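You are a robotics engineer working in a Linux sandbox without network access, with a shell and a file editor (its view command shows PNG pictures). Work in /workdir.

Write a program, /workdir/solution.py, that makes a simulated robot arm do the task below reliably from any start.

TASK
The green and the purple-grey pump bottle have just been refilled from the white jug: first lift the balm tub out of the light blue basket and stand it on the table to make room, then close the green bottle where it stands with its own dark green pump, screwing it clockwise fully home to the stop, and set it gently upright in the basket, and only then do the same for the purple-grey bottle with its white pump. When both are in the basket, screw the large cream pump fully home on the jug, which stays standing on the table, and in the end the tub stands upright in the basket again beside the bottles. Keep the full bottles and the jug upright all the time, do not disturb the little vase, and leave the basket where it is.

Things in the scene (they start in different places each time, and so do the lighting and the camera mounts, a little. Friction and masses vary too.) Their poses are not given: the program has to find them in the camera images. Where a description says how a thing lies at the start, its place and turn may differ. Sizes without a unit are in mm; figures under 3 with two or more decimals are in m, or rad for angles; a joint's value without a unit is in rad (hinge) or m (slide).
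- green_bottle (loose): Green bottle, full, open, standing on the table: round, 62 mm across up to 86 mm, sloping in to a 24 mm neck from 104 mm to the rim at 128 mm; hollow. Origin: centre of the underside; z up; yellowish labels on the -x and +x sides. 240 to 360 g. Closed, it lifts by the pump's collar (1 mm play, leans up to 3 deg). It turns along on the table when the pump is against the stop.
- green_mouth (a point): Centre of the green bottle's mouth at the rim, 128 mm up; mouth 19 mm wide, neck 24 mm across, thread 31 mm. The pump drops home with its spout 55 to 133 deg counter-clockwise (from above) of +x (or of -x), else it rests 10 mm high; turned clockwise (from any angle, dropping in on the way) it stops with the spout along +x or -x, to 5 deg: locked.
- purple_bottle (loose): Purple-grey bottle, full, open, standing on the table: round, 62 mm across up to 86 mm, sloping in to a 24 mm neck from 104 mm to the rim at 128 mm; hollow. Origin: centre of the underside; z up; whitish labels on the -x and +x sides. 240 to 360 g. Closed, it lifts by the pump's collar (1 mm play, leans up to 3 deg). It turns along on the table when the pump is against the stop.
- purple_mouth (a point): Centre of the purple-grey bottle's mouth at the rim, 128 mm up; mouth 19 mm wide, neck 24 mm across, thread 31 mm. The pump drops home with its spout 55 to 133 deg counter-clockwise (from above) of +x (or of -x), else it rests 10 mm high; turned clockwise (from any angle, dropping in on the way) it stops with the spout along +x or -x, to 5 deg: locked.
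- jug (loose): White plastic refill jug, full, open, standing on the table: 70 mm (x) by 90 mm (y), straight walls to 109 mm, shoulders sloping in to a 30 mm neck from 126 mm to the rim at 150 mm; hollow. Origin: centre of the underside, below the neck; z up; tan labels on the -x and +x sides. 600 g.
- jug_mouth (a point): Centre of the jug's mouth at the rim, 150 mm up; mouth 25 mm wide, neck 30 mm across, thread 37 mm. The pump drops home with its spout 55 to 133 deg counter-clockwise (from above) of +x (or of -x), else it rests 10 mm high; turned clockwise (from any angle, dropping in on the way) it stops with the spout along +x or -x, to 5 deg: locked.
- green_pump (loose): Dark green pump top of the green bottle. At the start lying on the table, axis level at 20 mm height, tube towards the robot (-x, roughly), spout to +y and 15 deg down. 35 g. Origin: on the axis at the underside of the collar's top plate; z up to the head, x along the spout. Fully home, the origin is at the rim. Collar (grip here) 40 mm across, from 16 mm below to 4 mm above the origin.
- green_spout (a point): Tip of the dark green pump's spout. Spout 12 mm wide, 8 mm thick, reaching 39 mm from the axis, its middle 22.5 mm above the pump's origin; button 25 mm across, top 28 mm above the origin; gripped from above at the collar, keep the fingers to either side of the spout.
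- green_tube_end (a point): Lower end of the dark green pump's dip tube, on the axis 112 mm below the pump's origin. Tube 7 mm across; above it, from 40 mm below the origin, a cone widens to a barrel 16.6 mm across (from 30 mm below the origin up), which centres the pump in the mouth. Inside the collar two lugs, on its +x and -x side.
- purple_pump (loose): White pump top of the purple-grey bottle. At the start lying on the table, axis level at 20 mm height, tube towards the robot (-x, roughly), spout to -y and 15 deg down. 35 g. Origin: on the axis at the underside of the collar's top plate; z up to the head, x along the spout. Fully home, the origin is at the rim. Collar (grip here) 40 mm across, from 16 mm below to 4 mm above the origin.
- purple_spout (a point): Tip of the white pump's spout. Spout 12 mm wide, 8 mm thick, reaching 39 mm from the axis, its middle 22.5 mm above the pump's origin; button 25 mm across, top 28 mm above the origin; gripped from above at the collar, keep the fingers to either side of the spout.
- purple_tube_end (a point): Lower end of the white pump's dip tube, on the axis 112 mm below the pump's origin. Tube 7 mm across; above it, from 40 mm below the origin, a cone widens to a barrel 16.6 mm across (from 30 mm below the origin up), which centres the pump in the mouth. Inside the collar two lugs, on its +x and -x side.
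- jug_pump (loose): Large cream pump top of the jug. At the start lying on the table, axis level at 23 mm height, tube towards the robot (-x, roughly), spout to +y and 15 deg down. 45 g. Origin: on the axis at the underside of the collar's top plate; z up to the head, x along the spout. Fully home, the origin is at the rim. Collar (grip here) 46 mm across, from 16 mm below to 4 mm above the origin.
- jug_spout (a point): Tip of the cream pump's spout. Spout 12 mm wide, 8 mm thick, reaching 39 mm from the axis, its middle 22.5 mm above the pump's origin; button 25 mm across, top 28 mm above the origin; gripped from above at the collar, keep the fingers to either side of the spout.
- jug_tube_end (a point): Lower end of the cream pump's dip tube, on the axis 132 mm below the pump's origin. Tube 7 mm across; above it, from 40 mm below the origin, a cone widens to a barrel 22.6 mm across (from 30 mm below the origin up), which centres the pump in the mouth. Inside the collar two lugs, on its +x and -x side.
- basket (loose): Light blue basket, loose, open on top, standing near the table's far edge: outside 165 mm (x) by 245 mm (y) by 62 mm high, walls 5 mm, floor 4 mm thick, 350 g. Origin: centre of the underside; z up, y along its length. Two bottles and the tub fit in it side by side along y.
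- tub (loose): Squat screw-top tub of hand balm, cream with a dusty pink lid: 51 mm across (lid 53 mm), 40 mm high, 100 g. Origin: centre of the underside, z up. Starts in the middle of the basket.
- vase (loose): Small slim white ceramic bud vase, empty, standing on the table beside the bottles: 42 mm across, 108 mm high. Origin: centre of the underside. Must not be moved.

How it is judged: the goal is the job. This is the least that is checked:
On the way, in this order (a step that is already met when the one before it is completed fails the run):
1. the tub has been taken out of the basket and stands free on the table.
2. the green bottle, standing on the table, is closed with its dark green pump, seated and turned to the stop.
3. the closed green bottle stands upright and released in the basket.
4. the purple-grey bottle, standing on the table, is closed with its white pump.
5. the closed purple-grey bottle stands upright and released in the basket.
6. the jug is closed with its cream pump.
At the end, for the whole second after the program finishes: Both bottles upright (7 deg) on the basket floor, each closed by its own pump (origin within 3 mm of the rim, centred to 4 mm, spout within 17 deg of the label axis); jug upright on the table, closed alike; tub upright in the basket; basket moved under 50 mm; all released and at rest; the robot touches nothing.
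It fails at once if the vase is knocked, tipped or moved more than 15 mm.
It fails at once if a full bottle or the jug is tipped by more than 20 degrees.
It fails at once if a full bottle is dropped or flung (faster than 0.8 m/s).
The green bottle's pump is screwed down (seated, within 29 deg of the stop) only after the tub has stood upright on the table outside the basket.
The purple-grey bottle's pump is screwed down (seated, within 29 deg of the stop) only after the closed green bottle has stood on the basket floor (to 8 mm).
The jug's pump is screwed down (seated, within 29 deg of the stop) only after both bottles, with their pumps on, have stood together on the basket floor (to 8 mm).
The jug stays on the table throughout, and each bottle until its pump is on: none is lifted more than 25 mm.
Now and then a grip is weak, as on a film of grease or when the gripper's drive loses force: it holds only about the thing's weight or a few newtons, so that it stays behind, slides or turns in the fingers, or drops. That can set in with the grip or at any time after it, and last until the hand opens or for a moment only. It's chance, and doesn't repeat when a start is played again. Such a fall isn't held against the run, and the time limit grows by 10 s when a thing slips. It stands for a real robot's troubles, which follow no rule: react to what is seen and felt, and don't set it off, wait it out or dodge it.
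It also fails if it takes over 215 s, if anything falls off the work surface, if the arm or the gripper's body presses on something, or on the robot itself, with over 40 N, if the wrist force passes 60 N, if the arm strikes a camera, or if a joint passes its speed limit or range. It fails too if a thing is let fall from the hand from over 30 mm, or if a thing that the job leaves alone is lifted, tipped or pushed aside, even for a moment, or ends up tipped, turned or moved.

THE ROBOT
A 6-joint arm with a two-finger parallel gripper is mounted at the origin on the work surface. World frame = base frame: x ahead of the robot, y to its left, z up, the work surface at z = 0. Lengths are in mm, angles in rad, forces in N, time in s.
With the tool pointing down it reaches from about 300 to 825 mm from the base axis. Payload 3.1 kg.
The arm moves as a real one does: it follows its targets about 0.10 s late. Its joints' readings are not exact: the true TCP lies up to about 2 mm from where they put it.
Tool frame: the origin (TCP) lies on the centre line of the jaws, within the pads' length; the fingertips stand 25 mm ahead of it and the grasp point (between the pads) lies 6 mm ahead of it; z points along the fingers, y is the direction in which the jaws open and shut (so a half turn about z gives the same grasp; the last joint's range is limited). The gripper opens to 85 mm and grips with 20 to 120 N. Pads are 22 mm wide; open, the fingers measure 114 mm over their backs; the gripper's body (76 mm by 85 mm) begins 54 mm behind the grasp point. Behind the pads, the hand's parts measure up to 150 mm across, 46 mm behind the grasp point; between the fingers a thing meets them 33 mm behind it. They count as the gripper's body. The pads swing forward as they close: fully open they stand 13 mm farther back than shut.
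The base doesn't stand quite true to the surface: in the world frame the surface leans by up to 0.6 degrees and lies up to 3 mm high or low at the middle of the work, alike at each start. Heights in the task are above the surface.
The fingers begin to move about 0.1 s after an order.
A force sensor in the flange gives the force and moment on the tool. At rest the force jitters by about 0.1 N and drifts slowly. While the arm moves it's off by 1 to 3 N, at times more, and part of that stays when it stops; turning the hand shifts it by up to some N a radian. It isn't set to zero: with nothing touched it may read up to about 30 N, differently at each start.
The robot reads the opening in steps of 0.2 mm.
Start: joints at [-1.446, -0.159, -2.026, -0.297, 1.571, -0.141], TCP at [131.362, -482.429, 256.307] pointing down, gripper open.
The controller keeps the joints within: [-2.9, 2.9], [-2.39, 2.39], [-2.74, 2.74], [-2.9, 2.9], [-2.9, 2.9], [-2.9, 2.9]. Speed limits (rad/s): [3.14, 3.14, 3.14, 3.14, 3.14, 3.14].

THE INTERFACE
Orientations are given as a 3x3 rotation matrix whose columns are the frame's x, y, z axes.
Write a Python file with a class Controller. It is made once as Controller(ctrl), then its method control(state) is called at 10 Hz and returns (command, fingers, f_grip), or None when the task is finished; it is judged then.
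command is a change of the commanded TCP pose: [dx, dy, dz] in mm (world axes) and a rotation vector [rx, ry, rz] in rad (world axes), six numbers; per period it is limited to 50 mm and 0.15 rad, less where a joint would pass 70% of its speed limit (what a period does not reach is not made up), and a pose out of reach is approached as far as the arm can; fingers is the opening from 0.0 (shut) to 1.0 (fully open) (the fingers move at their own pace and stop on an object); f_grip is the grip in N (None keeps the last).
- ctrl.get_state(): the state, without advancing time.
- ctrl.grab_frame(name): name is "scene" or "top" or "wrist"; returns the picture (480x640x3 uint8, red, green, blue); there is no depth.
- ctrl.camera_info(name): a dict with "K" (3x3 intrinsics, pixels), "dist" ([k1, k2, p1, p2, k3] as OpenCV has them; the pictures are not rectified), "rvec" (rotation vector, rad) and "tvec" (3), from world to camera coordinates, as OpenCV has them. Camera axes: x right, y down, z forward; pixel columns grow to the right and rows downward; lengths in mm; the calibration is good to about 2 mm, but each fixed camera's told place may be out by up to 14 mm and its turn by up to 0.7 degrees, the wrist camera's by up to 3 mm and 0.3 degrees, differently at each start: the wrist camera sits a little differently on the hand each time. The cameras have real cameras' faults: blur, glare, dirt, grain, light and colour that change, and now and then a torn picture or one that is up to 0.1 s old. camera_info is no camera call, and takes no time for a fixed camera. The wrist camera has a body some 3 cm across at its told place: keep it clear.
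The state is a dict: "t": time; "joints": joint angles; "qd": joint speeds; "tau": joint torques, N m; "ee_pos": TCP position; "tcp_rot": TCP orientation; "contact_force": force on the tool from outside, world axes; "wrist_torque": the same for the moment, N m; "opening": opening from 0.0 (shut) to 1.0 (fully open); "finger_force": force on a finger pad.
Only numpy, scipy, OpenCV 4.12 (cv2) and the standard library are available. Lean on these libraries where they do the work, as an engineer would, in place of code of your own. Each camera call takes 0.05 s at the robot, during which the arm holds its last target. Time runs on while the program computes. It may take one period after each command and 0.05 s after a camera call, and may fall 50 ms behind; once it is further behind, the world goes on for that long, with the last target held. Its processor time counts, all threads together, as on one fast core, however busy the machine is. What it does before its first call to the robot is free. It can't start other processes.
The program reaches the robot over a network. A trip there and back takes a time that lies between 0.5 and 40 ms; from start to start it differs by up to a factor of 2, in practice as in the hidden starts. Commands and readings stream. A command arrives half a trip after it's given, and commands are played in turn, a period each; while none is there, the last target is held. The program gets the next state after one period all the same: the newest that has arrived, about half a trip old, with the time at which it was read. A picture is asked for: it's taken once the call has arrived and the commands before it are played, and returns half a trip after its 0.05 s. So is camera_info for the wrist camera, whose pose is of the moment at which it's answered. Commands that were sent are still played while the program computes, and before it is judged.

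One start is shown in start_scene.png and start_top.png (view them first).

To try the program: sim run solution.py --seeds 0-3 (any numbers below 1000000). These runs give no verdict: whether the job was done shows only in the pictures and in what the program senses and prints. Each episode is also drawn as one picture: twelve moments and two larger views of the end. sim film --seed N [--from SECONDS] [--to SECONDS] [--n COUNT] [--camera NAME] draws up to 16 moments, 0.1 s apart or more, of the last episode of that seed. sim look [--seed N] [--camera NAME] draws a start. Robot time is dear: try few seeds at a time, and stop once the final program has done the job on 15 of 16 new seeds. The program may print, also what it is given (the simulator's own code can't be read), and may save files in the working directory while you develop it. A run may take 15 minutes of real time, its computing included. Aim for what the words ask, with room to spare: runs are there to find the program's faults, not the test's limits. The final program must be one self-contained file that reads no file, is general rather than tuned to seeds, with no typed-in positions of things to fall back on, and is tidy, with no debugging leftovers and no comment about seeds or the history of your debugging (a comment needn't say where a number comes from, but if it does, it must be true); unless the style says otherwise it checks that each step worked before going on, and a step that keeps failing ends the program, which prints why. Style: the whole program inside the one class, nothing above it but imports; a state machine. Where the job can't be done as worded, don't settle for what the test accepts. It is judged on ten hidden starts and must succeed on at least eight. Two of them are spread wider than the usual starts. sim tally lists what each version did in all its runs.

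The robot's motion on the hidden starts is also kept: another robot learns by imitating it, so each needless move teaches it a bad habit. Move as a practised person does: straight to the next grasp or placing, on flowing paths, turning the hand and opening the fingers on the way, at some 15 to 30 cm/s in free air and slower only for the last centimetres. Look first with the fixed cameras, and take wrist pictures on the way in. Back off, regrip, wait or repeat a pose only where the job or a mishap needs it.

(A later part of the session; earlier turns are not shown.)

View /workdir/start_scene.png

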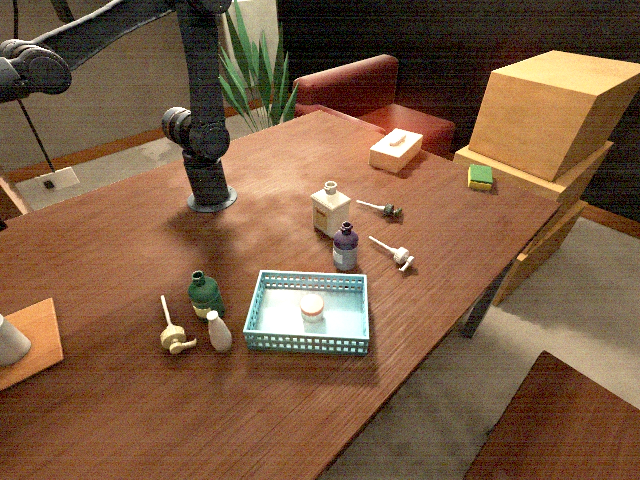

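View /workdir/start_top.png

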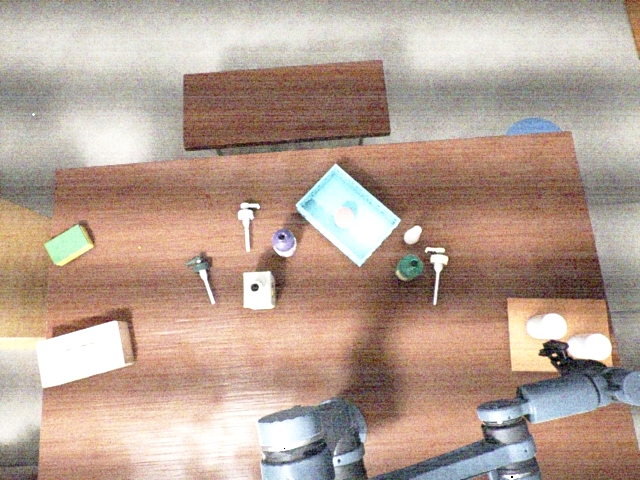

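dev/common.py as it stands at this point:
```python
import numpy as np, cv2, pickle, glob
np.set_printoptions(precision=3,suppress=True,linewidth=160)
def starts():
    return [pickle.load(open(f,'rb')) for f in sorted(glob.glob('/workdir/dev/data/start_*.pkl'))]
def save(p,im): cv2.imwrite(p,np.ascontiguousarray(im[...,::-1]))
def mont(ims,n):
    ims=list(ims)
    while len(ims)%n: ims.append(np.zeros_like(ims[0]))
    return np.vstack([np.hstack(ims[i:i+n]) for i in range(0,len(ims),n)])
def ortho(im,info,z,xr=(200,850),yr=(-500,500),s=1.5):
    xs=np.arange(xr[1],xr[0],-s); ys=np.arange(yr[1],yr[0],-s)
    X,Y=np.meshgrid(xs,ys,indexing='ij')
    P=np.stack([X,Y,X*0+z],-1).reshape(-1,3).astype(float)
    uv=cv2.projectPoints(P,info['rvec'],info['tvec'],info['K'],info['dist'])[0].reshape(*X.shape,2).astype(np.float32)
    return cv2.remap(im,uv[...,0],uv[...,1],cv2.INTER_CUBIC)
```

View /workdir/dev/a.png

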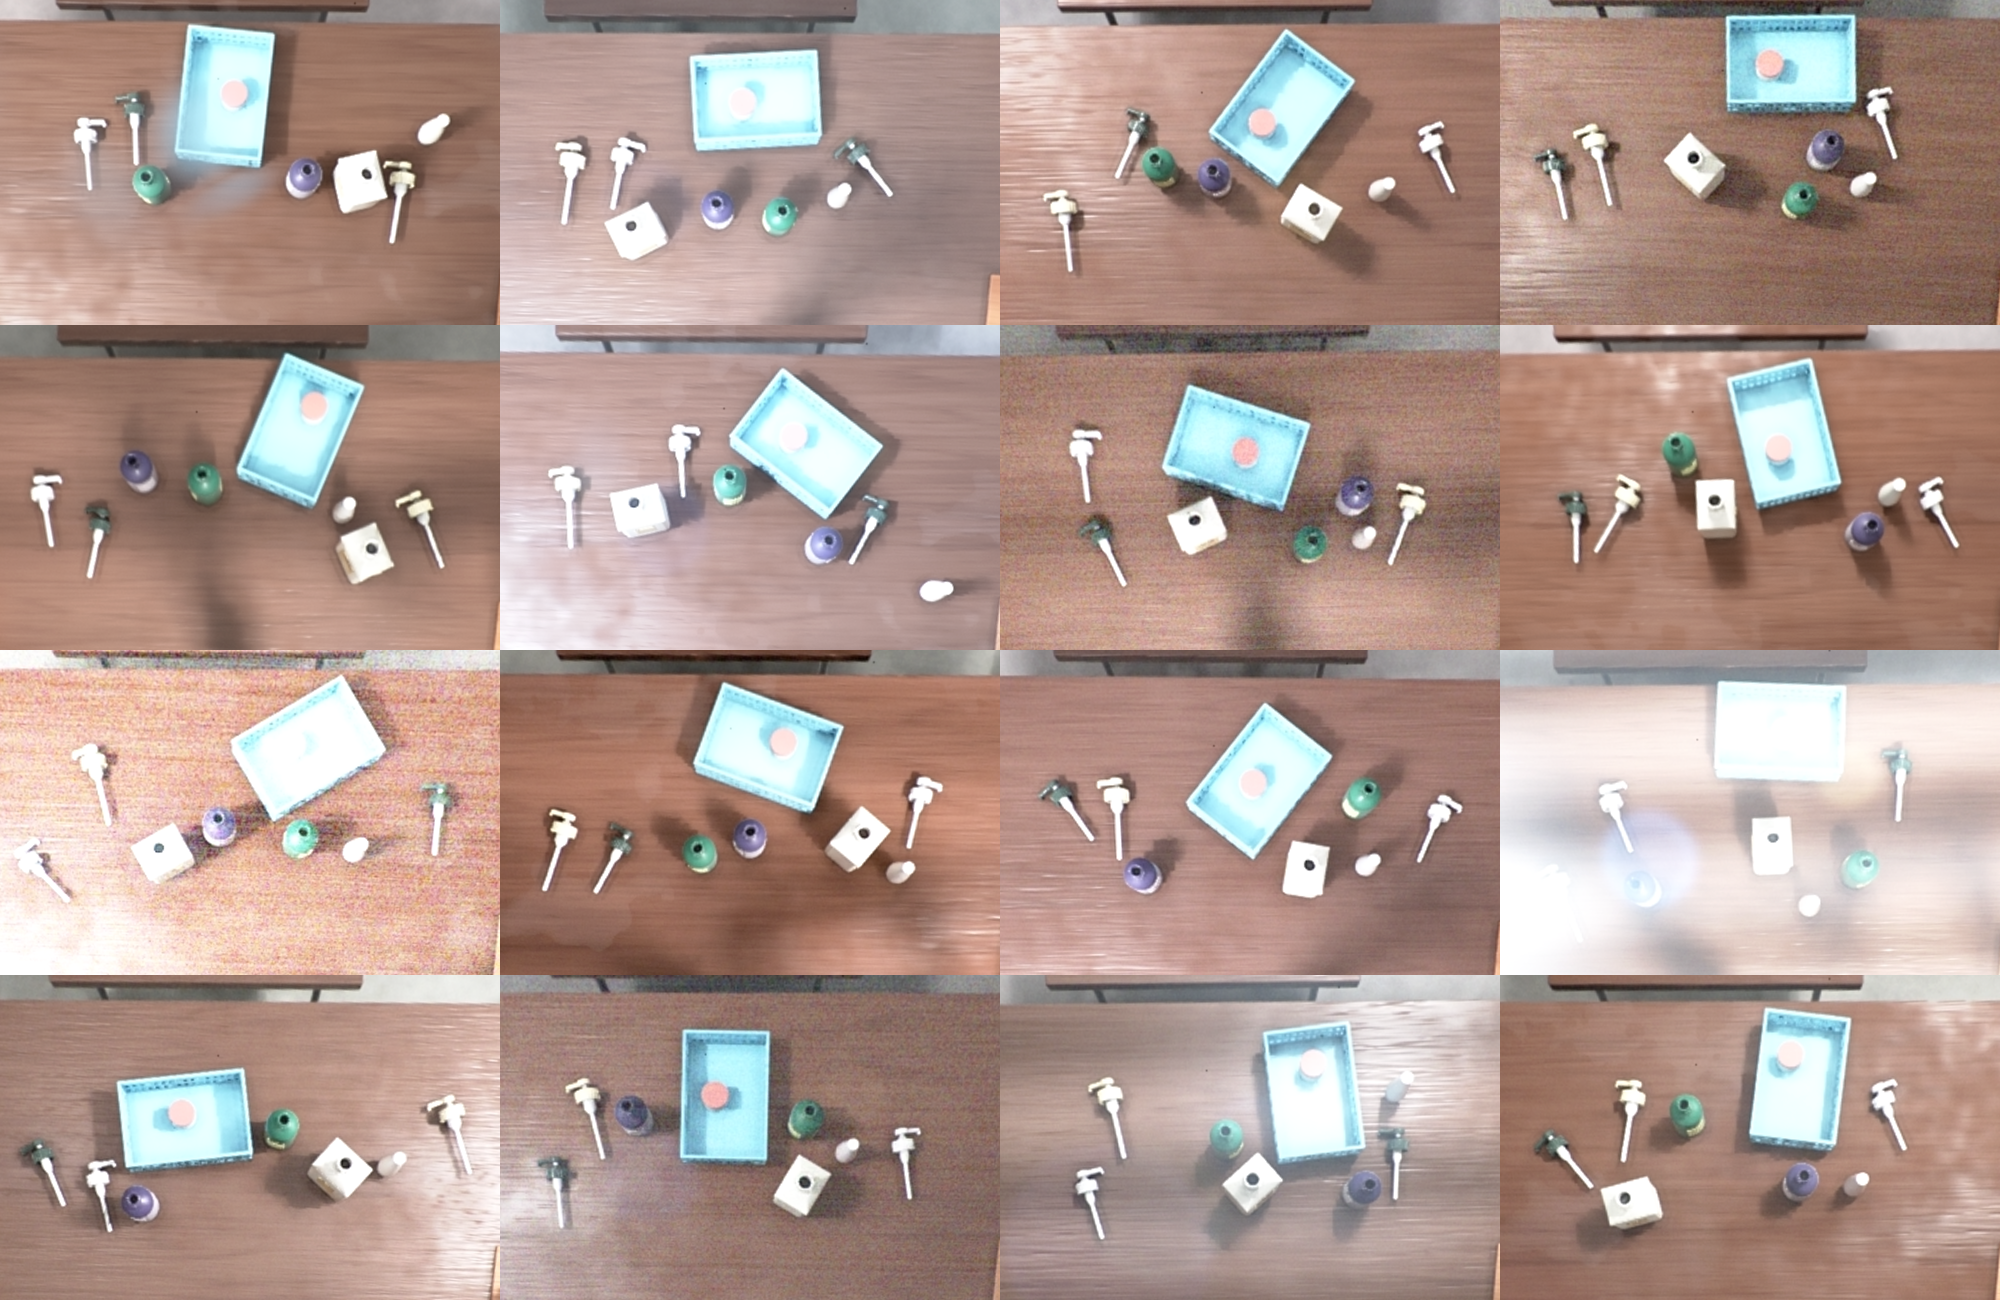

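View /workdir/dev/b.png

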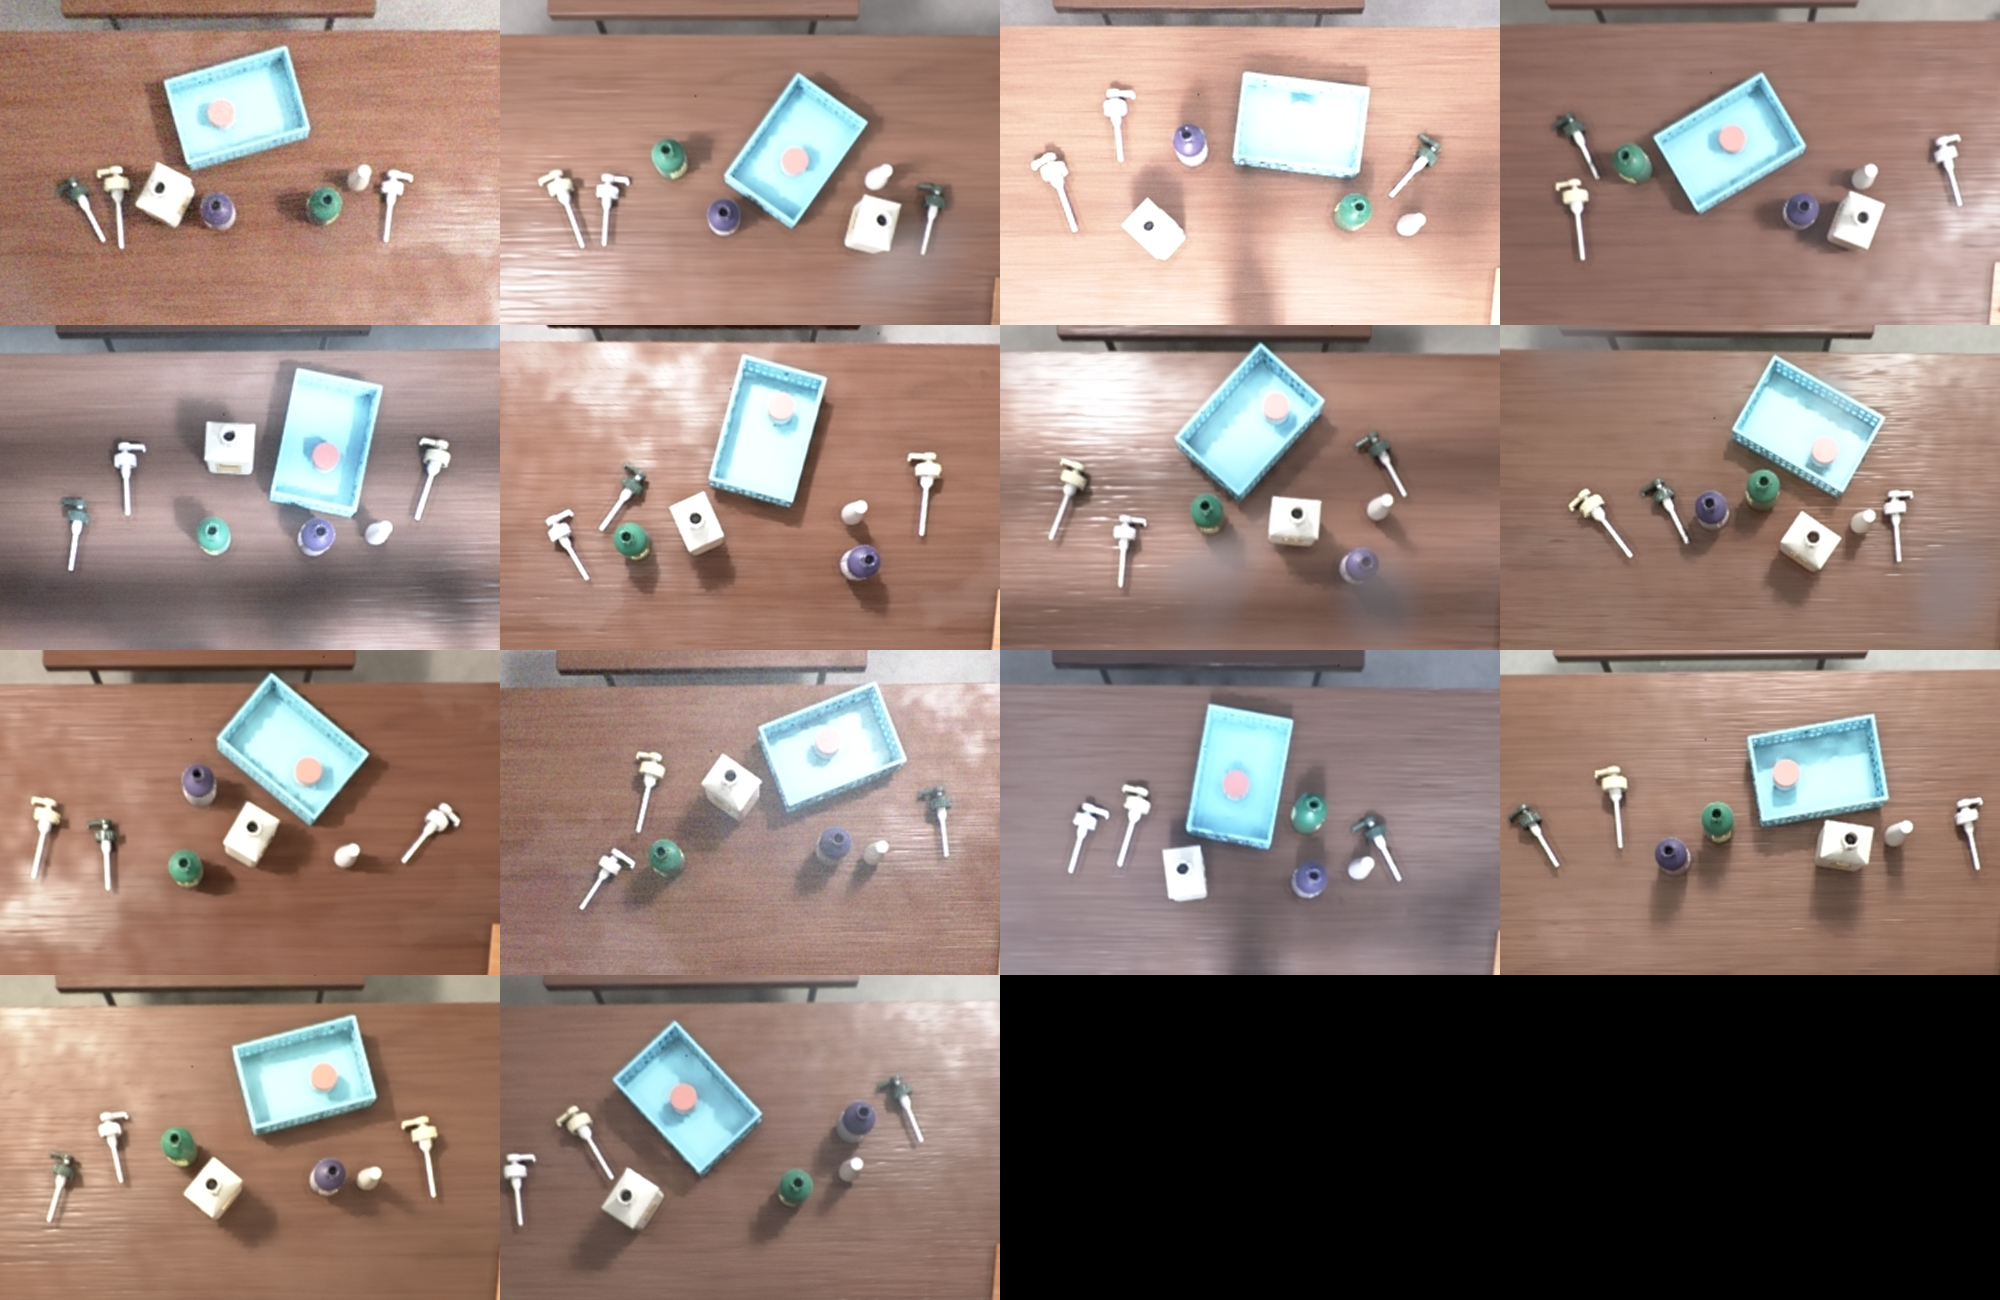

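```bash
cd /workdir; cat > dev/probe1.py <<'E'
import numpy as np, cv2, pickle, os, time
from scipy.spatial.transform import Rotation as Ro
def rot(az,tilt=0,side=0):
    return Ro.from_euler('ZYX',[az,tilt,side],degrees=True).as_matrix()@np.diag([1,-1,-1.])
class Controller:
    def __init__(s, ctrl):
        s.c=ctrl; s.log=[]; s.pics=[]; s.g=s.run(); s.op=1.0
    def go(s,p,R,T,hold=6):
        p0,R0=s.p.copy(),s.R.copy(); rv=Ro.from_matrix(R@R0.T).as_rotvec(); n=int(T*10); a0=0
        for i in range(1,n+1):
            u=i/n; a=u*u*(3-2*u); d=np.r_[(np.array(p)-p0),rv]*(a-a0); a0=a
            s.p=s.p+d[:3]; s.R=Ro.from_rotvec(d[3:]).as_matrix()@s.R
            yield d
        for i in range(hold): yield np.zeros(6)
    def pic(s):
        s.pics.append(dict(im=s.c.grab_frame('wrist'),info=s.c.camera_info('wrist'),st=s.c.get_state(),scene=s.c.grab_frame('scene'),top=s.c.grab_frame('top')))
    def run(s):
        s.p=s.st['ee_pos'].copy(); s.R=s.st['tcp_rot'].copy()
        for i in range(10): yield np.zeros(6)
        s.pic()
        for p,R,T,op in [((480,-220,230),rot(0),2.5,1),((600,0,200),rot(0),1.6,1),((400,-60,200),rot(0),1.5,1),((400,230,230),rot(40),2,.6),((500,330,130),rot(0),1.5,.6),((520,330,200),rot(0,35),1.5,.45),
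                      ((450,0,300),rot(0,-55),2.5,.45),((450,0,300),rot(50,-55),1.5,0),((450,0,300),rot(-60,-55),2.5,1),((450,0,300),rot(-90,0),2.5,1)]:
            s.op=op
            yield from s.go(p,R,T); s.pic()
    def control(s,st):
        s.st=st
        d=next(s.g,None)
        if d is None:
            pickle.dump((s.log,s.pics),open('/workdir/dev/data/kin.pkl','wb')); return None
        s.log.append((st,s.p.copy(),s.R.copy(),s.op))
        return d,s.op,40
E
sim run dev/probe1.py --seeds 1; cd dev; cat > v2.py <<'E'
from common import *
from scipy.spatial.transform import Rotation as Ro
log,pics=pickle.load(open('data/kin.pkl','rb'))
for st,p,R,op in log[:75]+log[75::4]:
    print('%.2f'%st['t'],p.round(1),(st['ee_pos']-p).round(1),Ro.from_matrix(st['tcp_rot']@R.T).as_rotvec(),st['contact_force'].round(1),st['wrist_torque'],round(st['opening'],2),st['joints'].round(2))
save('a.png',mont([p['im'] for p in pics[1:10]],3))
save('b.png',mont([p['scene'] for p in pics[2:11]],3))
E
python3 v2.py
```

```text
seed 1: ran (30.93 s)
  peaks (forces smoothed over 0.04 s; joint_speed as a share of its limit): {'wrist_N': 2.74, 'joint_speed': 0.61}
seed 1 drawn, picture: /workdir/pics/film_31_1.png
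1 run
0.00 [ 129.5 -479.4  248.6] [0. 0. 0.] [0. 0. 0.] [ 1.  -7.  -3.1] [ 0.022 -0.001  0.023] 1.0 [-1.45 -0.15 -2.03 -0.29  1.57 -0.14]
0.08 [ 129.5 -479.4  248.6] [-0.2 -0.1  0.2] [-0. -0. -0.] [ 0.6 -6.9 -2.7] [0.012 0.015 0.02 ] 1.0 [-1.45 -0.15 -2.03 -0.29  1.57 -0.14]
0.18 [ 129.5 -479.4  248.6] [-0.2  0.  -0.2] [ 0.001  0.    -0.   ] [ 0.9 -6.4 -3.9] [0.027 0.015 0.018] 1.0 [-1.45 -0.15 -2.03 -0.29  1.57 -0.14]
0.28 [ 129.5 -479.4  248.6] [-0.3  0.1 -0.5] [ 0.001  0.    -0.001] [ 0.9 -6.4 -4.7] [0.031 0.01  0.012] 1.0 [-1.45 -0.15 -2.03 -0.29  1.57 -0.14]
0.38 [ 129.5 -479.4  248.6] [-0.3  0.1 -0.4] [ 0.001  0.    -0.001] [ 0.9 -6.5 -4.7] [0.028 0.001 0.024] 1.0 [-1.45 -0.15 -2.03 -0.29  1.57 -0.14]
0.48 [ 129.5 -479.4  248.6] [-0.3 -0.  -0.1] [ 0.     0.    -0.001] [ 1.2 -6.3 -3.5] [0.028 0.007 0.02 ] 1.0 [-1.45 -0.15 -2.03 -0.29  1.57 -0.14]
0.58 [ 129.5 -479.4  248.6] [-0.3 -0.1  0. ] [-0.     0.    -0.001] [ 1.  -6.7 -3.2] [ 0.011 -0.002  0.021] 1.0 [-1.45 -0.15 -2.03 -0.29  1.57 -0.14]
0.68 [ 129.5 -479.4  248.6] [-0.3 -0.1 -0. ] [ 0.     0.    -0.001] [ 1.5 -6.5 -3.5] [ 0.01  -0.009  0.035] 1.0 [-1.45 -0.15 -2.03 -0.29  1.57 -0.14]
0.78 [ 129.5 -479.4  248.6] [-0.3 -0.  -0.2] [ 0.     0.    -0.001] [ 0.8 -6.6 -3.9] [0.024 0.007 0.017] 1.0 [-1.45 -0.15 -2.03 -0.29  1.57 -0.14]
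0.88 [ 129.5 -479.4  248.6] [-0.3  0.  -0.3] [ 0.001  0.    -0.001] [ 0.6 -6.5 -4.1] [0.022 0.01  0.008] 1.0 [-1.45 -0.15 -2.03 -0.29  1.57 -0.14]
0.98 [ 131.1 -478.1  248.5] [-2.  -1.2 -0.2] [ 0.001  0.    -0.007] [ 0.6 -6.4 -3.7] [0.01  0.011 0.026] 1.0 [-1.45 -0.15 -2.03 -0.29  1.57 -0.14]
1.36 [ 135.9 -474.6  248.2] [-6.7 -4.7  0.1] [ 0.001  0.    -0.024] [ 0.8 -6.8 -3.4] [0.019 0.012 0.015] 1.0 [-1.45 -0.15 -2.03 -0.29  1.57 -0.14]
1.46 [ 143.4 -469.   247.8] [-13.6 -10.    0.6] [ 0.001  0.002 -0.05 ] [ 0.4 -6.5 -4.3] [0.002 0.036 0.017] 1.0 [-1.45 -0.15 -2.03 -0.29  1.57 -0.14]
1.56 [ 153.6 -461.6  247.3] [-19.2 -16.5   5. ] [-0.008  0.003 -0.07 ] [ 0.3 -7.  -2.9] [-0.004  0.027  0.02 ] 1.0 [-1.44 -0.16 -2.03 -0.29  1.57 -0.15]
1.66 [ 166.  -452.4  246.6] [-23.9 -20.8   7. ] [-0.013  0.002 -0.089] [ 0.3 -6.5 -4.3] [0.021 0.035 0.008] 1.0 [-1.42 -0.17 -2.04 -0.29  1.57 -0.16]
1.76 [ 180.4 -441.7  245.9] [-28.  -24.3   8.2] [-0.015  0.002 -0.105] [-0.2 -7.2 -3.6] [0.006 0.036 0.013] 1.0 [-1.4  -0.19 -2.05 -0.29  1.57 -0.17]
1.86 [ 196.6 -429.7  245. ] [-31.6 -27.4   9. ] [-0.016 -0.001 -0.12 ] [ 0.5 -6.2 -2.1] [ 0.025  0.041 -0.007] 1.0 [-1.37 -0.2  -2.07 -0.3   1.57 -0.19]
1.96 [ 214.2 -416.7  244.1] [-35.  -30.1   9.4] [-0.016 -0.002 -0.133] [ 0.9 -6.4 -3.6] [0.024 0.042 0.016] 1.0 [-1.34 -0.22 -2.08 -0.3   1.57 -0.21]
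2.06 [ 233.1 -402.7  243.1] [-38.  -32.4   9.6] [-0.016 -0.003 -0.144] [ 0.3 -6.3 -3.8] [0.036 0.037 0.004] 1.0 [-1.3  -0.23 -2.1  -0.3   1.57 -0.23]
2.16 [ 252.9 -388.1  242. ] [-40.5 -34.2   9.8] [-0.016 -0.004 -0.154] [ 1.6 -5.5 -4.3] [ 0.042  0.045 -0.006] 1.0 [-1.25 -0.24 -2.11 -0.3   1.57 -0.25]
2.26 [ 273.4 -372.9  240.9] [-42.4 -35.6  10. ] [-0.015 -0.005 -0.161] [ 2.5 -4.8 -3.6] [0.041 0.048 0.   ] 1.0 [-1.21 -0.26 -2.12 -0.3   1.57 -0.27]
2.36 [ 294.2 -357.5  239.8] [-43.7 -36.6  10.1] [-0.015 -0.007 -0.166] [ 1.7 -5.3 -3.1] [ 0.029  0.034 -0.002] 1.0 [-1.16 -0.26 -2.13 -0.3   1.57 -0.3 ]
2.46 [ 315.3 -341.9  238.7] [-44.4 -37.2  10.2] [-0.014 -0.008 -0.168] [ 1.5 -5.3 -3.9] [ 0.043  0.037 -0.013] 1.0 [-1.1  -0.27 -2.14 -0.31  1.57 -0.32]
2.56 [ 336.1 -326.4  237.6] [-44.6 -37.2  10.7] [-0.014 -0.01  -0.169] [ 2.3 -3.8 -4.7] [ 0.039  0.03  -0.007] 1.0 [-1.05 -0.27 -2.14 -0.31  1.57 -0.34]
2.66 [ 356.6 -311.3  236.5] [-44.1 -36.7  12.4] [-0.016 -0.014 -0.167] [ 2.3 -4.5 -2.1] [ 0.038  0.042 -0.017] 1.0 [-0.99 -0.26 -2.14 -0.32  1.57 -0.36]
2.76 [ 376.4 -296.6  235.5] [-44.  -34.7  10.1] [-0.012 -0.012 -0.163] [ 1.9 -4.4 -1.8] [ 0.035  0.036 -0.009] 1.0 [-0.94 -0.25 -2.14 -0.33  1.57 -0.39]
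2.86 [ 395.3 -282.7  234.5] [-43.4 -32.4   7.6] [-0.008 -0.01  -0.156] [ 2.8 -3.2 -4.7] [ 0.052  0.048 -0.017] 1.0 [-0.88 -0.24 -2.14 -0.34  1.57 -0.41]
2.96 [ 413.  -269.6  233.6] [-41.2 -30.9   7.8] [-0.007 -0.011 -0.148] [ 1.5 -3.7 -3.3] [ 0.042  0.029 -0.022] 1.0 [-0.83 -0.22 -2.12 -0.34  1.57 -0.43]
3.06 [ 429.1 -257.6  232.7] [-38.4 -28.8   7.6] [-0.006 -0.012 -0.137] [ 2.2 -3.4 -3.8] [ 0.041  0.029 -0.016] 1.0 [-0.78 -0.2  -2.11 -0.35  1.57 -0.45]
3.16 [ 443.5 -247.   231.9] [-35.1 -26.2   7.5] [-0.006 -0.012 -0.124] [ 3.2 -3.4 -3.7] [ 0.041  0.036 -0.022] 1.0 [-0.73 -0.17 -2.1  -0.36  1.57 -0.47]
3.26 [ 456.  -237.8  231.3] [-31.1 -23.2   7.3] [-0.005 -0.013 -0.109] [ 3.  -2.  -3.9] [ 0.043  0.038 -0.018] 1.0 [-0.69 -0.15 -2.08 -0.37  1.57 -0.5 ]
3.36 [ 466.1 -230.3  230.7] [-26.5 -19.7   7.1] [-0.004 -0.013 -0.091] [ 1.5 -1.9 -3.7] [ 0.042  0.031 -0.012] 1.0 [-0.66 -0.13 -2.06 -0.38  1.58 -0.52]
3.46 [ 473.6 -224.7  230.3] [-21.1 -15.8   6.8] [-0.004 -0.014 -0.071] [ 2.1 -2.2 -3.1] [ 0.048  0.039 -0.034] 1.0 [-0.63 -0.1  -2.04 -0.38  1.58 -0.53]
3.56 [ 478.4 -221.2  230.1] [-14.1 -11.7   7.4] [-0.004 -0.016 -0.048] [ 2.1 -1.9 -3.8] [ 0.025  0.039 -0.01 ] 1.0 [-0.6  -0.08 -2.03 -0.39  1.58 -0.55]
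3.66 [ 480. -220.  230.] [-6.6 -6.7  7.5] [-0.004 -0.017 -0.023] [ 2.  -1.6 -4.2] [ 0.028  0.038 -0.021] 1.0 [-0.58 -0.07 -2.01 -0.39  1.58 -0.56]
3.76 [ 480. -220.  230.] [-0.4 -1.8  7.4] [-0.004 -0.018 -0.001] [ 2.5 -1.1 -4.4] [ 0.025  0.044 -0.   ] 1.0 [-0.57 -0.06 -2.   -0.39  1.58 -0.57]
3.86 [ 480. -220.  230.] [2.5 0.  7.4] [-0.001 -0.02   0.007] [ 2.  -1.4 -3.7] [ 0.019  0.065 -0.014] 1.0 [-0.56 -0.05 -2.   -0.39  1.58 -0.57]
3.96 [ 480. -220.  230.] [ 2.9 -0.2  7.5] [-0.001 -0.021  0.008] [ 1.8 -1.2 -3.3] [ 0.025  0.059 -0.011] 1.0 [-0.56 -0.05 -2.   -0.39  1.58 -0.57]
4.06 [ 480. -220.  230.] [ 3.1 -0.3  7.6] [-0.001 -0.021  0.008] [ 2.1 -0.9 -3.4] [ 0.051  0.067 -0.012] 1.0 [-0.56 -0.05 -2.   -0.39  1.58 -0.57]
4.16 [ 480. -220.  230.] [ 2.9 -0.7  7.7] [-0.003 -0.02   0.008] [ 2.  -1.  -3.6] [ 0.029  0.071 -0.   ] 1.0 [-0.56 -0.05 -2.   -0.39  1.58 -0.57]
4.26 [ 480. -220.  230.] [ 2.6 -1.4  7.7] [-0.003 -0.02   0.007] [ 2.1 -1.6 -3.7] [ 0.016  0.059 -0.015] 1.0 [-0.57 -0.05 -2.   -0.39  1.58 -0.57]
4.36 [ 481.3 -217.5  229.7] [ 0.9 -4.6  8. ] [-0.004 -0.019  0.006] [ 1.9 -0.9 -3.8] [ 0.029  0.08  -0.015] 1.0 [-0.57 -0.05 -2.   -0.39  1.58 -0.57]
4.73 [ 485.2 -210.5  228.7] [ -3.3 -12.5   9. ] [-0.005 -0.019  0.004] [ 1.9 -1.4 -3.8] [ 0.013  0.068 -0.011] 1.0 [-0.57 -0.05 -2.   -0.39  1.58 -0.57]
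4.83 [ 491.1 -199.7  227.2] [ -8.9 -23.4  10.3] [-0.005 -0.019  0.002] [ 2.  -1.3 -3.3] [ 0.017  0.06  -0.01 ] 1.0 [-0.57 -0.05 -2.   -0.39  1.58 -0.57]
4.93 [ 498.8 -185.6  225.3] [-16.  -37.1  11.4] [-0.011 -0.015 -0.008] [-1.1 -7.  -3.3] [-0.39   0.283 -0.021] 1.0 [-0.56 -0.05 -2.   -0.4   1.57 -0.56]
5.03 [ 507.8 -169.   223. ] [-18.1 -40.5  12. ] [-0.008 -0.017 -0.003] [ 1.5 -2.1 -3. ] [ 0.019  0.074 -0.012] 1.0 [-0.54 -0.04 -2.   -0.4   1.57 -0.53]
5.13 [ 518.  -150.4  220.5] [-20.3 -44.7  13. ] [-0.01  -0.016 -0.001] [ 2.6 -1.8 -3.1] [ 0.014  0.074 -0.016] 1.0 [-0.51 -0.03 -1.99 -0.41  1.57 -0.5 ]
5.23 [ 528.8 -130.5  217.8] [-21.8 -47.6  13.5] [-0.009 -0.017  0.001] [ 2.1 -0.7 -3.7] [ 0.013  0.081 -0.005] 1.0 [-0.47 -0.02 -1.99 -0.42  1.57 -0.47]
5.33 [ 540. -110.  215.] [-22.9 -49.7  13.8] [-0.008 -0.017  0.002] [ 1.3 -2.1 -3.6] [ 0.023  0.08  -0.018] 1.0 [-0.43 -0.01 -1.98 -0.42  1.57 -0.43]
5.43 [551.2 -89.5 212.2] [-23.2 -50.4  13.9] [-0.008 -0.018  0.002] [ 2.  -2.3 -4.2] [ 0.03   0.088 -0.018] 1.0 [-0.39  0.01 -1.97 -0.43  1.57 -0.39]
5.53 [562.  -69.6 209.5] [-22.8 -49.8  13.8] [-0.007 -0.018  0.002] [ 2.7 -1.5 -3.1] [ 0.033  0.067 -0.007] 1.0 [-0.35  0.03 -1.96 -0.44  1.57 -0.35]
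5.63 [572.2 -51.  207. ] [-21.7 -47.7  13.5] [-0.006 -0.018  0.002] [ 2.7 -1.1 -3.3] [ 0.031  0.059 -0.016] 1.0 [-0.3   0.06 -1.94 -0.45  1.57 -0.31]
5.73 [581.2 -34.4 204.7] [-19.8 -44.4  13. ] [-0.006 -0.018  0.002] [ 1.8 -0.7 -3.2] [ 0.03   0.041 -0.021] 1.0 [-0.26  0.08 -1.92 -0.45  1.57 -0.27]
5.83 [588.9 -20.3 202.8] [-17.2 -39.7  12.3] [-0.006 -0.018  0.003] [ 2.4 -1.4 -3.4] [ 0.041  0.05  -0.014] 1.0 [-0.23  0.11 -1.9  -0.46  1.57 -0.23]
5.93 [594.8  -9.5 201.3] [-13.8 -33.3  11.4] [-0.006 -0.018  0.003] [ 2.3 -1.5 -3.7] [ 0.044  0.051 -0.012] 1.0 [-0.19  0.13 -1.88 -0.46  1.57 -0.2 ]
6.03 [598.7  -2.5 200.3] [ -9.6 -24.9  10.3] [-0.006 -0.018  0.004] [ 2.4 -2.2 -2.6] [ 0.044  0.045 -0.019] 1.0 [-0.16  0.16 -1.86 -0.47  1.57 -0.17]
6.13 [600.  -0. 200.] [ -4.7 -14.1   9.2] [-0.005 -0.018  0.006] [ 2.6 -1.  -3.8] [ 0.041  0.054 -0.015] 1.0 [-0.14  0.17 -1.84 -0.47  1.57 -0.15]
6.23 [600.  -0. 200.] [-0.4 -2.8  8.1] [-0.005 -0.019  0.012] [ 2.3 -0.3 -3.6] [ 0.052  0.045 -0.019] 1.0 [-0.12  0.19 -1.83 -0.47  1.57 -0.13]
6.33 [600.  -0. 200.] [ 1.5 -0.7  7.7] [-0.002 -0.019  0.008] [ 1.8 -1.2 -3.9] [ 0.024  0.049 -0.008] 1.0 [-0.12  0.19 -1.83 -0.47  1.57 -0.13]
6.43 [600.  -0. 200.] [ 1.9 -1.   7.7] [-0.003 -0.019  0.007] [ 1.9 -1.  -3.4] [ 0.035  0.066 -0.02 ] 1.0 [-0.12  0.19 -1.83 -0.47  1.57 -0.13]
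6.53 [600.  -0. 200.] [ 1.9 -1.1  7.8] [-0.004 -0.019  0.007] [ 1.8 -1.4 -3.8] [ 0.024  0.068 -0.015] 1.0 [-0.12  0.19 -1.83 -0.47  1.57 -0.13]
6.63 [600.  -0. 200.] [ 1.9 -1.2  7.8] [-0.004 -0.019  0.007] [ 2.1 -1.4 -3.6] [ 0.016  0.066 -0.007] 1.0 [-0.12  0.19 -1.83 -0.47  1.57 -0.13]
6.73 [600.  -0. 200.] [ 1.9 -1.3  7.8] [-0.004 -0.019  0.007] [ 1.8 -1.6 -3.5] [ 0.014  0.074 -0.014] 1.0 [-0.12  0.19 -1.83 -0.47  1.57 -0.13]
6.83 [597.5  -0.8 200. ] [ 4.4 -0.9  7.8] [-0.004 -0.019  0.006] [ 2.  -1.2 -3.8] [ 0.016  0.069 -0.006] 1.0 [-0.12  0.19 -1.83 -0.47  1.57 -0.13]
7.21 [590.3  -2.9 200. ] [11.6 -0.2  7.8] [-0.005 -0.019  0.004] [ 2.2 -1.4 -3.4] [ 0.023  0.066 -0.007] 1.0 [-0.12  0.19 -1.83 -0.47  1.57 -0.13]
7.31 [579.2  -6.2 200. ] [22.5  2.1  8.1] [-0.005 -0.02   0.002] [ 3.2 -1.1 -2.8] [ 0.03  -0.027 -0.011] 1.0 [-0.12  0.19 -1.83 -0.47  1.57 -0.13]
7.41 [564.9 -10.5 200. ] [30.3  4.5  7.6] [-0.005 -0.019  0.001] [ 2.8 -1.6 -3.2] [ 0.038  0.017 -0.02 ] 1.0 [-0.13  0.18 -1.85 -0.47  1.57 -0.13]
7.51 [548.1 -15.6 200. ] [36.4  6.5  7.6] [-0.005 -0.019  0.001] [ 2.8 -1.8 -2.9] [ 0.04   0.027 -0.018] 1.0 [-0.14  0.15 -1.88 -0.48  1.57 -0.14]
7.61 [529.6 -21.1 200. ] [41.4  7.9  8. ] [-0.005 -0.019  0.001] [ 2.7 -1.  -4.1] [ 0.034  0.045 -0.008] 1.0 [-0.15  0.11 -1.93 -0.48  1.57 -0.15]
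7.71 [510. -27. 200.] [44.8  8.8  8.3] [-0.006 -0.02   0.001] [ 3.1 -1.2 -3.2] [ 0.032  0.025 -0.006] 1.0 [-0.16  0.06 -1.98 -0.49  1.57 -0.16]
7.81 [490. -33. 200.] [46.7  9.2  8.7] [-0.006 -0.02   0.001] [ 2.4 -0.9 -2.9] [ 0.025  0.059 -0.01 ] 1.0 [-0.17  0.01 -2.03 -0.49  1.57 -0.18]
7.91 [470.4 -38.9 200. ] [47.3  9.2  9.2] [-0.007 -0.022  0.001] [ 2.2 -1.6 -3.3] [ 0.041  0.067 -0.02 ] 1.0 [-0.19 -0.05 -2.09 -0.49  1.57 -0.19]
8.01 [451.9 -44.4 200. ] [46.9  8.4 10.6] [-0.008 -0.027  0.001] [ 2.1 -0.8 -3.1] [ 0.032  0.079 -0.005] 1.0 [-0.21 -0.11 -2.14 -0.49  1.57 -0.21]
8.11 [435.1 -49.5 200. ] [44.1  7.4 11. ] [-0.009 -0.028  0.001] [ 2.5 -1.2 -3.4] [ 0.035  0.074 -0.012] 1.0 [-0.23 -0.17 -2.19 -0.48  1.57 -0.23]
8.21 [420.8 -53.8 200. ] [39.6  6.  11.2] [-0.01  -0.028  0.001] [ 2.2 -0.5 -4.3] [ 0.019  0.086 -0.005] 1.0 [-0.25 -0.24 -2.24 -0.47  1.57 -0.26]
8.31 [409.7 -57.1 200. ] [33.5  4.1 11.4] [-0.011 -0.028  0.001] [ 1.7 -1.  -3.3] [ 0.039  0.09  -0.008] 1.0 [-0.28 -0.3  -2.29 -0.45  1.57 -0.28]
8.71 [400. -60. 200.] [ 4.2 -4.  10.2] [-0.01  -0.025  0.002] [ 2.  -1.9 -3.6] [ 0.033  0.101 -0.017] 1.0 [-0.33 -0.43 -2.37 -0.4   1.57 -0.33]
9.11 [400. -60. 200.] [ 2.1 -3.3  8. ] [-0.005 -0.019  0.004] [ 2.5 -1.9 -3.3] [ 0.019  0.057 -0.021] 1.0 [-0.33 -0.44 -2.38 -0.39  1.57 -0.33]
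9.79 [400.  -29.8 203.1] [  1.  -31.5   5.4] [-0.007 -0.018 -0.064] [ 2.3 -3.1 -3. ] [-0.015  0.028 -0.024] 0.75 [-0.33 -0.44 -2.38 -0.39  1.57 -0.33]
10.19 [400.   42.1 210.6] [  0.7 -47.6   1.4] [-0.003 -0.016 -0.101] [ 2.3 -0.7 -2.6] [-0.006  0.051 -0.014] 0.6 [-0.19 -0.47 -2.38 -0.36  1.57 -0.33]
10.59 [400.  127.9 219.4] [ -0.7 -52.3   0.1] [ 0.    -0.016 -0.109] [ 2.1 -0.8 -3.8] [ 0.019  0.078 -0.023] 0.6 [ 0.01 -0.45 -2.35 -0.34  1.57 -0.33]
10.99 [400.  199.8 226.9] [ -1.7 -42.2   0.1] [ 0.002 -0.01  -0.085] [ 1.4 -0.2 -3.4] [0.015 0.067 0.007] 0.6 [ 0.21 -0.38 -2.28 -0.34  1.57 -0.33]
11.39 [400. 230. 230.] [ -0.7 -13.5   4.8] [ 0.006 -0.014 -0.019] [ 1.   0.4 -3.8] [0.016 0.05  0.003] 0.6 [ 0.34 -0.29 -2.2  -0.35  1.57 -0.34]
11.79 [400. 230. 230.] [ 0.6 -1.4  7.4] [ 0.011 -0.016  0.007] [ 0.   0.4 -4. ] [-0.028  0.077  0.003] 0.6 [ 0.36 -0.27 -2.18 -0.36  1.58 -0.34]
12.47 [404.9 234.9 225.1] [-2.9 -7.8 12.6] [ 0.008 -0.018  0.038] [-0.2  0.5 -3. ] [-0.004  0.073  0.004] 0.6 [ 0.36 -0.27 -2.18 -0.36  1.57 -0.34]
12.87 [435.2 265.2 194.8] [-15.8 -24.2  26.9] [ 0.005 -0.019  0.133] [ 0.6  0.1 -3.5] [-0.02   0.081 -0.   ] 0.6 [ 0.38 -0.18 -2.16 -0.43  1.57 -0.21]
13.27 [474.1 304.1 155.9] [-17.8 -26.6  28.7] [-0.    -0.019  0.149] [ 2.1  0.3 -3.3] [ 0.027  0.069 -0.01 ] 0.6 [ 0.42  0.04 -2.07 -0.56  1.56  0.09]
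13.67 [498.7 328.7 131.3] [ -7.3 -16.4  17.8] [-0.005 -0.018  0.077] [ 3.1 -0.8 -3.4] [ 0.044  0.038 -0.009] 0.6 [ 0.45  0.24 -1.96 -0.64  1.56  0.36]
14.07 [500. 330. 130.] [ 2.6 -4.3  7.5] [-0.005 -0.019  0.003] [ 2.  -1.8 -3. ] [ 0.03   0.053 -0.014] 0.6 [ 0.46  0.3  -1.92 -0.66  1.56  0.46]
14.47 [500.3 330.  130.9] [ 1.7 -3.   6.7] [-0.005 -0.027  0.004] [ 2.  -1.5 -3.6] [ 0.021  0.062 -0.015] 0.6 [ 0.46  0.3  -1.92 -0.66  1.56  0.46]
15.14 [505.2 330.  148.1] [-2.7 -0.4 -4.3] [-0.005 -0.122  0.006] [ 2.3 -2.1 -4. ] [ 0.004  0.032 -0.022] 0.45 [ 0.46  0.3  -1.86 -0.56  1.58  0.45]
15.54 [513.  330.  175.4] [-2.6 -1.3 -6.6] [-0.01  -0.161  0.01 ] [ 2.6 -1.5 -5.2] [ 0.032 -0.094 -0.004] 0.45 [ 0.43  0.34 -1.62 -0.17  1.66  0.41]
15.94 [519.  330.  196.6] [-1.1 -1.3 -1.9] [-0.009 -0.116  0.012] [ 4.  -1.9 -5.8] [ 0.033 -0.27  -0.012] 0.45 [ 0.4   0.47 -1.29  0.25  1.73  0.35]
16.34 [520. 330. 200.] [ 2.1 -2.5  7.7] [-0.007 -0.028  0.01 ] [ 3.6 -1.5 -6.6] [ 0.035 -0.34   0.005] 0.45 [ 0.38  0.57 -1.09  0.47  1.77  0.32]
16.74 [520. 330. 200.] [ 2.  -3.2  7.8] [-0.003 -0.02   0.006] [ 3.4 -1.3 -6.3] [ 0.025 -0.35   0.002] 0.45 [ 0.38  0.57 -1.08  0.48  1.77  0.31]
17.42 [515.2 307.4 206.9] [ 5.9 15.1 -0.1] [-0.001  0.07   0.005] [ 3.7 -0.9 -6.9] [ 0.046 -0.373 -0.008] 0.45 [ 0.37  0.55 -1.12  0.44  1.77  0.31]
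17.82 [503.1 250.3 224.2] [10.2 32.5 -3.8] [-0.002  0.151  0.004] [ 3.7 -0.9 -6.3] [ 0.053 -0.227 -0.011] 0.45 [ 0.34  0.32 -1.44  0.17  1.69  0.31]
18.22 [487.1 174.9 247. ] [12.4 40.8 -4.7] [-0.002  0.188  0.004] [ 2.7 -1.3 -3.2] [ 0.03   0.017 -0.024] 0.45 [ 0.27  0.02 -1.87 -0.26  1.59  0.27]
18.62 [470.7  97.5 270.5] [12.7 40.2 -3.5] [-0.001  0.182  0.004] [ 0.9 -1.  -2.5] [ 0.025  0.269 -0.016] 0.45 [ 0.16 -0.24 -2.28 -0.78  1.52  0.15]
19.02 [457.3  34.3 289.6] [10.9 29.9  2.1] [-0.004  0.13   0.001] [-1.3 -1.3 -1.7] [ 0.029  0.465 -0.027] 0.45 [-0.02 -0.28 -2.57 -1.38  1.58 -0.02]
19.42 [450.3   1.5 299.5] [ 6.7 10.2  7.4] [-0.007  0.041 -0.003] [-2.2 -1.3 -1.9] [ 0.034  0.562 -0.03 ] 0.45 [-0.2  -0.11 -2.68 -1.9   1.72 -0.13]
19.82 [450.  -0. 300.] [ 2.8 -5.3 10.1] [-0.007 -0.023 -0.006] [-2.4 -1.5 -1.8] [ 0.049  0.576 -0.031] 0.45 [-0.27 -0.02 -2.7  -2.07  1.78 -0.15]
20.22 [450.  -0. 300.] [ 2.  -4.2  8. ] [-0.006 -0.019 -0.015] [-2.5 -1.4 -1.6] [ 0.045  0.582 -0.044] 0.45 [-0.26 -0.02 -2.7  -2.07  1.78 -0.15]
20.89 [450.  -0. 300.] [ 2.  -0.3  6.7] [-0.003 -0.019 -0.139] [-2.8 -2.3 -2. ] [ 0.005  0.582 -0.022] 0.01 [-0.3  -0.04 -2.71 -2.04  1.89 -0.23]
21.29 [450.  -0. 300.] [ 1.6 -0.3  4.9] [ 0.003 -0.014 -0.186] [-2.3 -1.5 -1.2] [-0.165  0.507 -0.027] 0.0 [-0.45 -0.18 -2.71 -1.74  2.23 -0.55]
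21.69 [450.  -0. 300.] [0.8 0.1 1.8] [ 0.011 -0.008 -0.123] [-3.4 -2.1 -1.1] [-0.328  0.425 -0.005] 0.0 [-0.54 -0.45 -2.64 -1.05  2.47 -1.04]
22.09 [450.  -0. 300.] [0.6 0.1 1.9] [ 0.014 -0.009 -0.001] [-3.  -2.5 -1.7] [-0.407  0.37  -0.008] 0.0 [-0.56 -0.53 -2.53 -0.63  2.53 -1.33]
22.49 [450.  -0. 300.] [ 1.6 -2.6  6.8] [ 0.011 -0.015 -0.001] [-3.4 -2.4 -1.4] [-0.41   0.365  0.004] 0.0 [-0.57 -0.53 -2.52 -0.61  2.54 -1.34]
23.17 [450.  -0. 300.] [ 3.2 -4.4 14.1] [ 0.006 -0.029  0.099] [-3.1 -2.6 -2. ] [-0.376  0.377 -0.009] 0.27 [-0.57 -0.53 -2.53 -0.69  2.53 -1.29]
23.57 [450.  -0. 300.] [ 3.8 -6.  13.6] [-0.003 -0.029  0.199] [-4.  -1.7 -2. ] [-0.297  0.467 -0.017] 0.95 [-0.54 -0.38 -2.66 -1.27  2.42 -0.89]
23.97 [450.  -0. 300.] [ 4.2 -6.4 12.2] [-0.01  -0.025  0.246] [-2.3 -0.7 -0.8] [-0.086  0.533 -0.038] 1.0 [-0.39 -0.1  -2.7  -1.92  2.06 -0.38]
24.37 [450.  -0. 300.] [ 2.4 -5.4  9.9] [-0.012 -0.019  0.243] [-2.3 -0.9 -1.5] [ 0.167  0.546 -0.033] 1.0 [-0.12  0.01 -2.67 -2.09  1.47  0.06]
24.77 [450.  -0. 300.] [ 3.4 -3.8  6.3] [-0.007 -0.007  0.192] [-0.3 -1.5 -1.9] [ 0.376  0.467 -0.006] 1.0 [ 0.09 -0.02 -2.6  -1.82  0.97  0.48]
25.17 [450.  -0. 300.] [ 3.  -3.8  5.9] [-0.008 -0.002  0.082] [-0.2 -1.6 -0.9] [0.502 0.334 0.007] 1.0 [ 0.18 -0.17 -2.52 -1.33  0.73  0.88]
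25.57 [450.   0. 300.] [ 2.3 -4.   6.5] [-0.013 -0.002 -0.001] [-0.3 -1.7 -1.9] [ 0.541  0.289 -0.017] 1.0 [ 0.2  -0.22 -2.49 -1.13  0.67  1.03]
25.97 [450.   0. 300.] [ 1.9 -3.   7.5] [-0.023 -0.005  0.001] [-0.1 -1.5 -1.8] [0.533 0.305 0.003] 1.0 [ 0.2  -0.22 -2.48 -1.13  0.66  1.03]
26.64 [450.   0. 300.] [ 1.8 -1.5  7.9] [-0.085 -0.021  0.035] [-0.4 -2.1 -1.5] [ 0.533  0.281 -0.008] 1.0 [ 0.2  -0.25 -2.47 -1.05  0.69  1.07]
27.04 [450.   0. 300.] [ 1.8 -1.3  7.9] [-0.129 -0.031  0.058] [-0.1 -2.6 -0.9] [ 0.491  0.238 -0.005] 1.0 [ 0.16 -0.34 -2.39 -0.79  0.81  1.18]
27.44 [450.   0. 300.] [ 1.7 -1.4  7.8] [-0.146 -0.033  0.068] [-0.3 -3.9 -1.6] [0.41  0.176 0.011] 1.0 [ 0.09 -0.39 -2.28 -0.53  1.    1.29]
27.84 [450.   0. 300.] [ 1.3 -1.6  9.5] [-0.138 -0.032  0.065] [ 0.2 -5.2 -2.2] [ 0.28   0.097 -0.001] 1.0 [-0.   -0.39 -2.16 -0.33  1.22  1.36]
28.24 [450.   0. 300.] [ 1.1 -1.6 10.2] [-0.105 -0.023  0.049] [ 0.6 -6.8 -2.8] [0.144 0.039 0.039] 1.0 [-0.09 -0.37 -2.08 -0.19  1.41  1.4 ]
28.64 [450.   0. 300.] [ 1.4 -2.2  9. ] [-0.043 -0.004  0.018] [ 0.2 -7.7 -3.5] [ 0.05  -0.007  0.027] 1.0 [-0.14 -0.35 -2.03 -0.11  1.53  1.41]
29.04 [450.   0. 300.] [ 1.8 -3.1  7.8] [-0.019  0.005  0.004] [ 0.2 -6.9 -3.5] [ 0.039 -0.009  0.037] 1.0 [-0.15 -0.35 -2.02 -0.1   1.55  1.41]
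```

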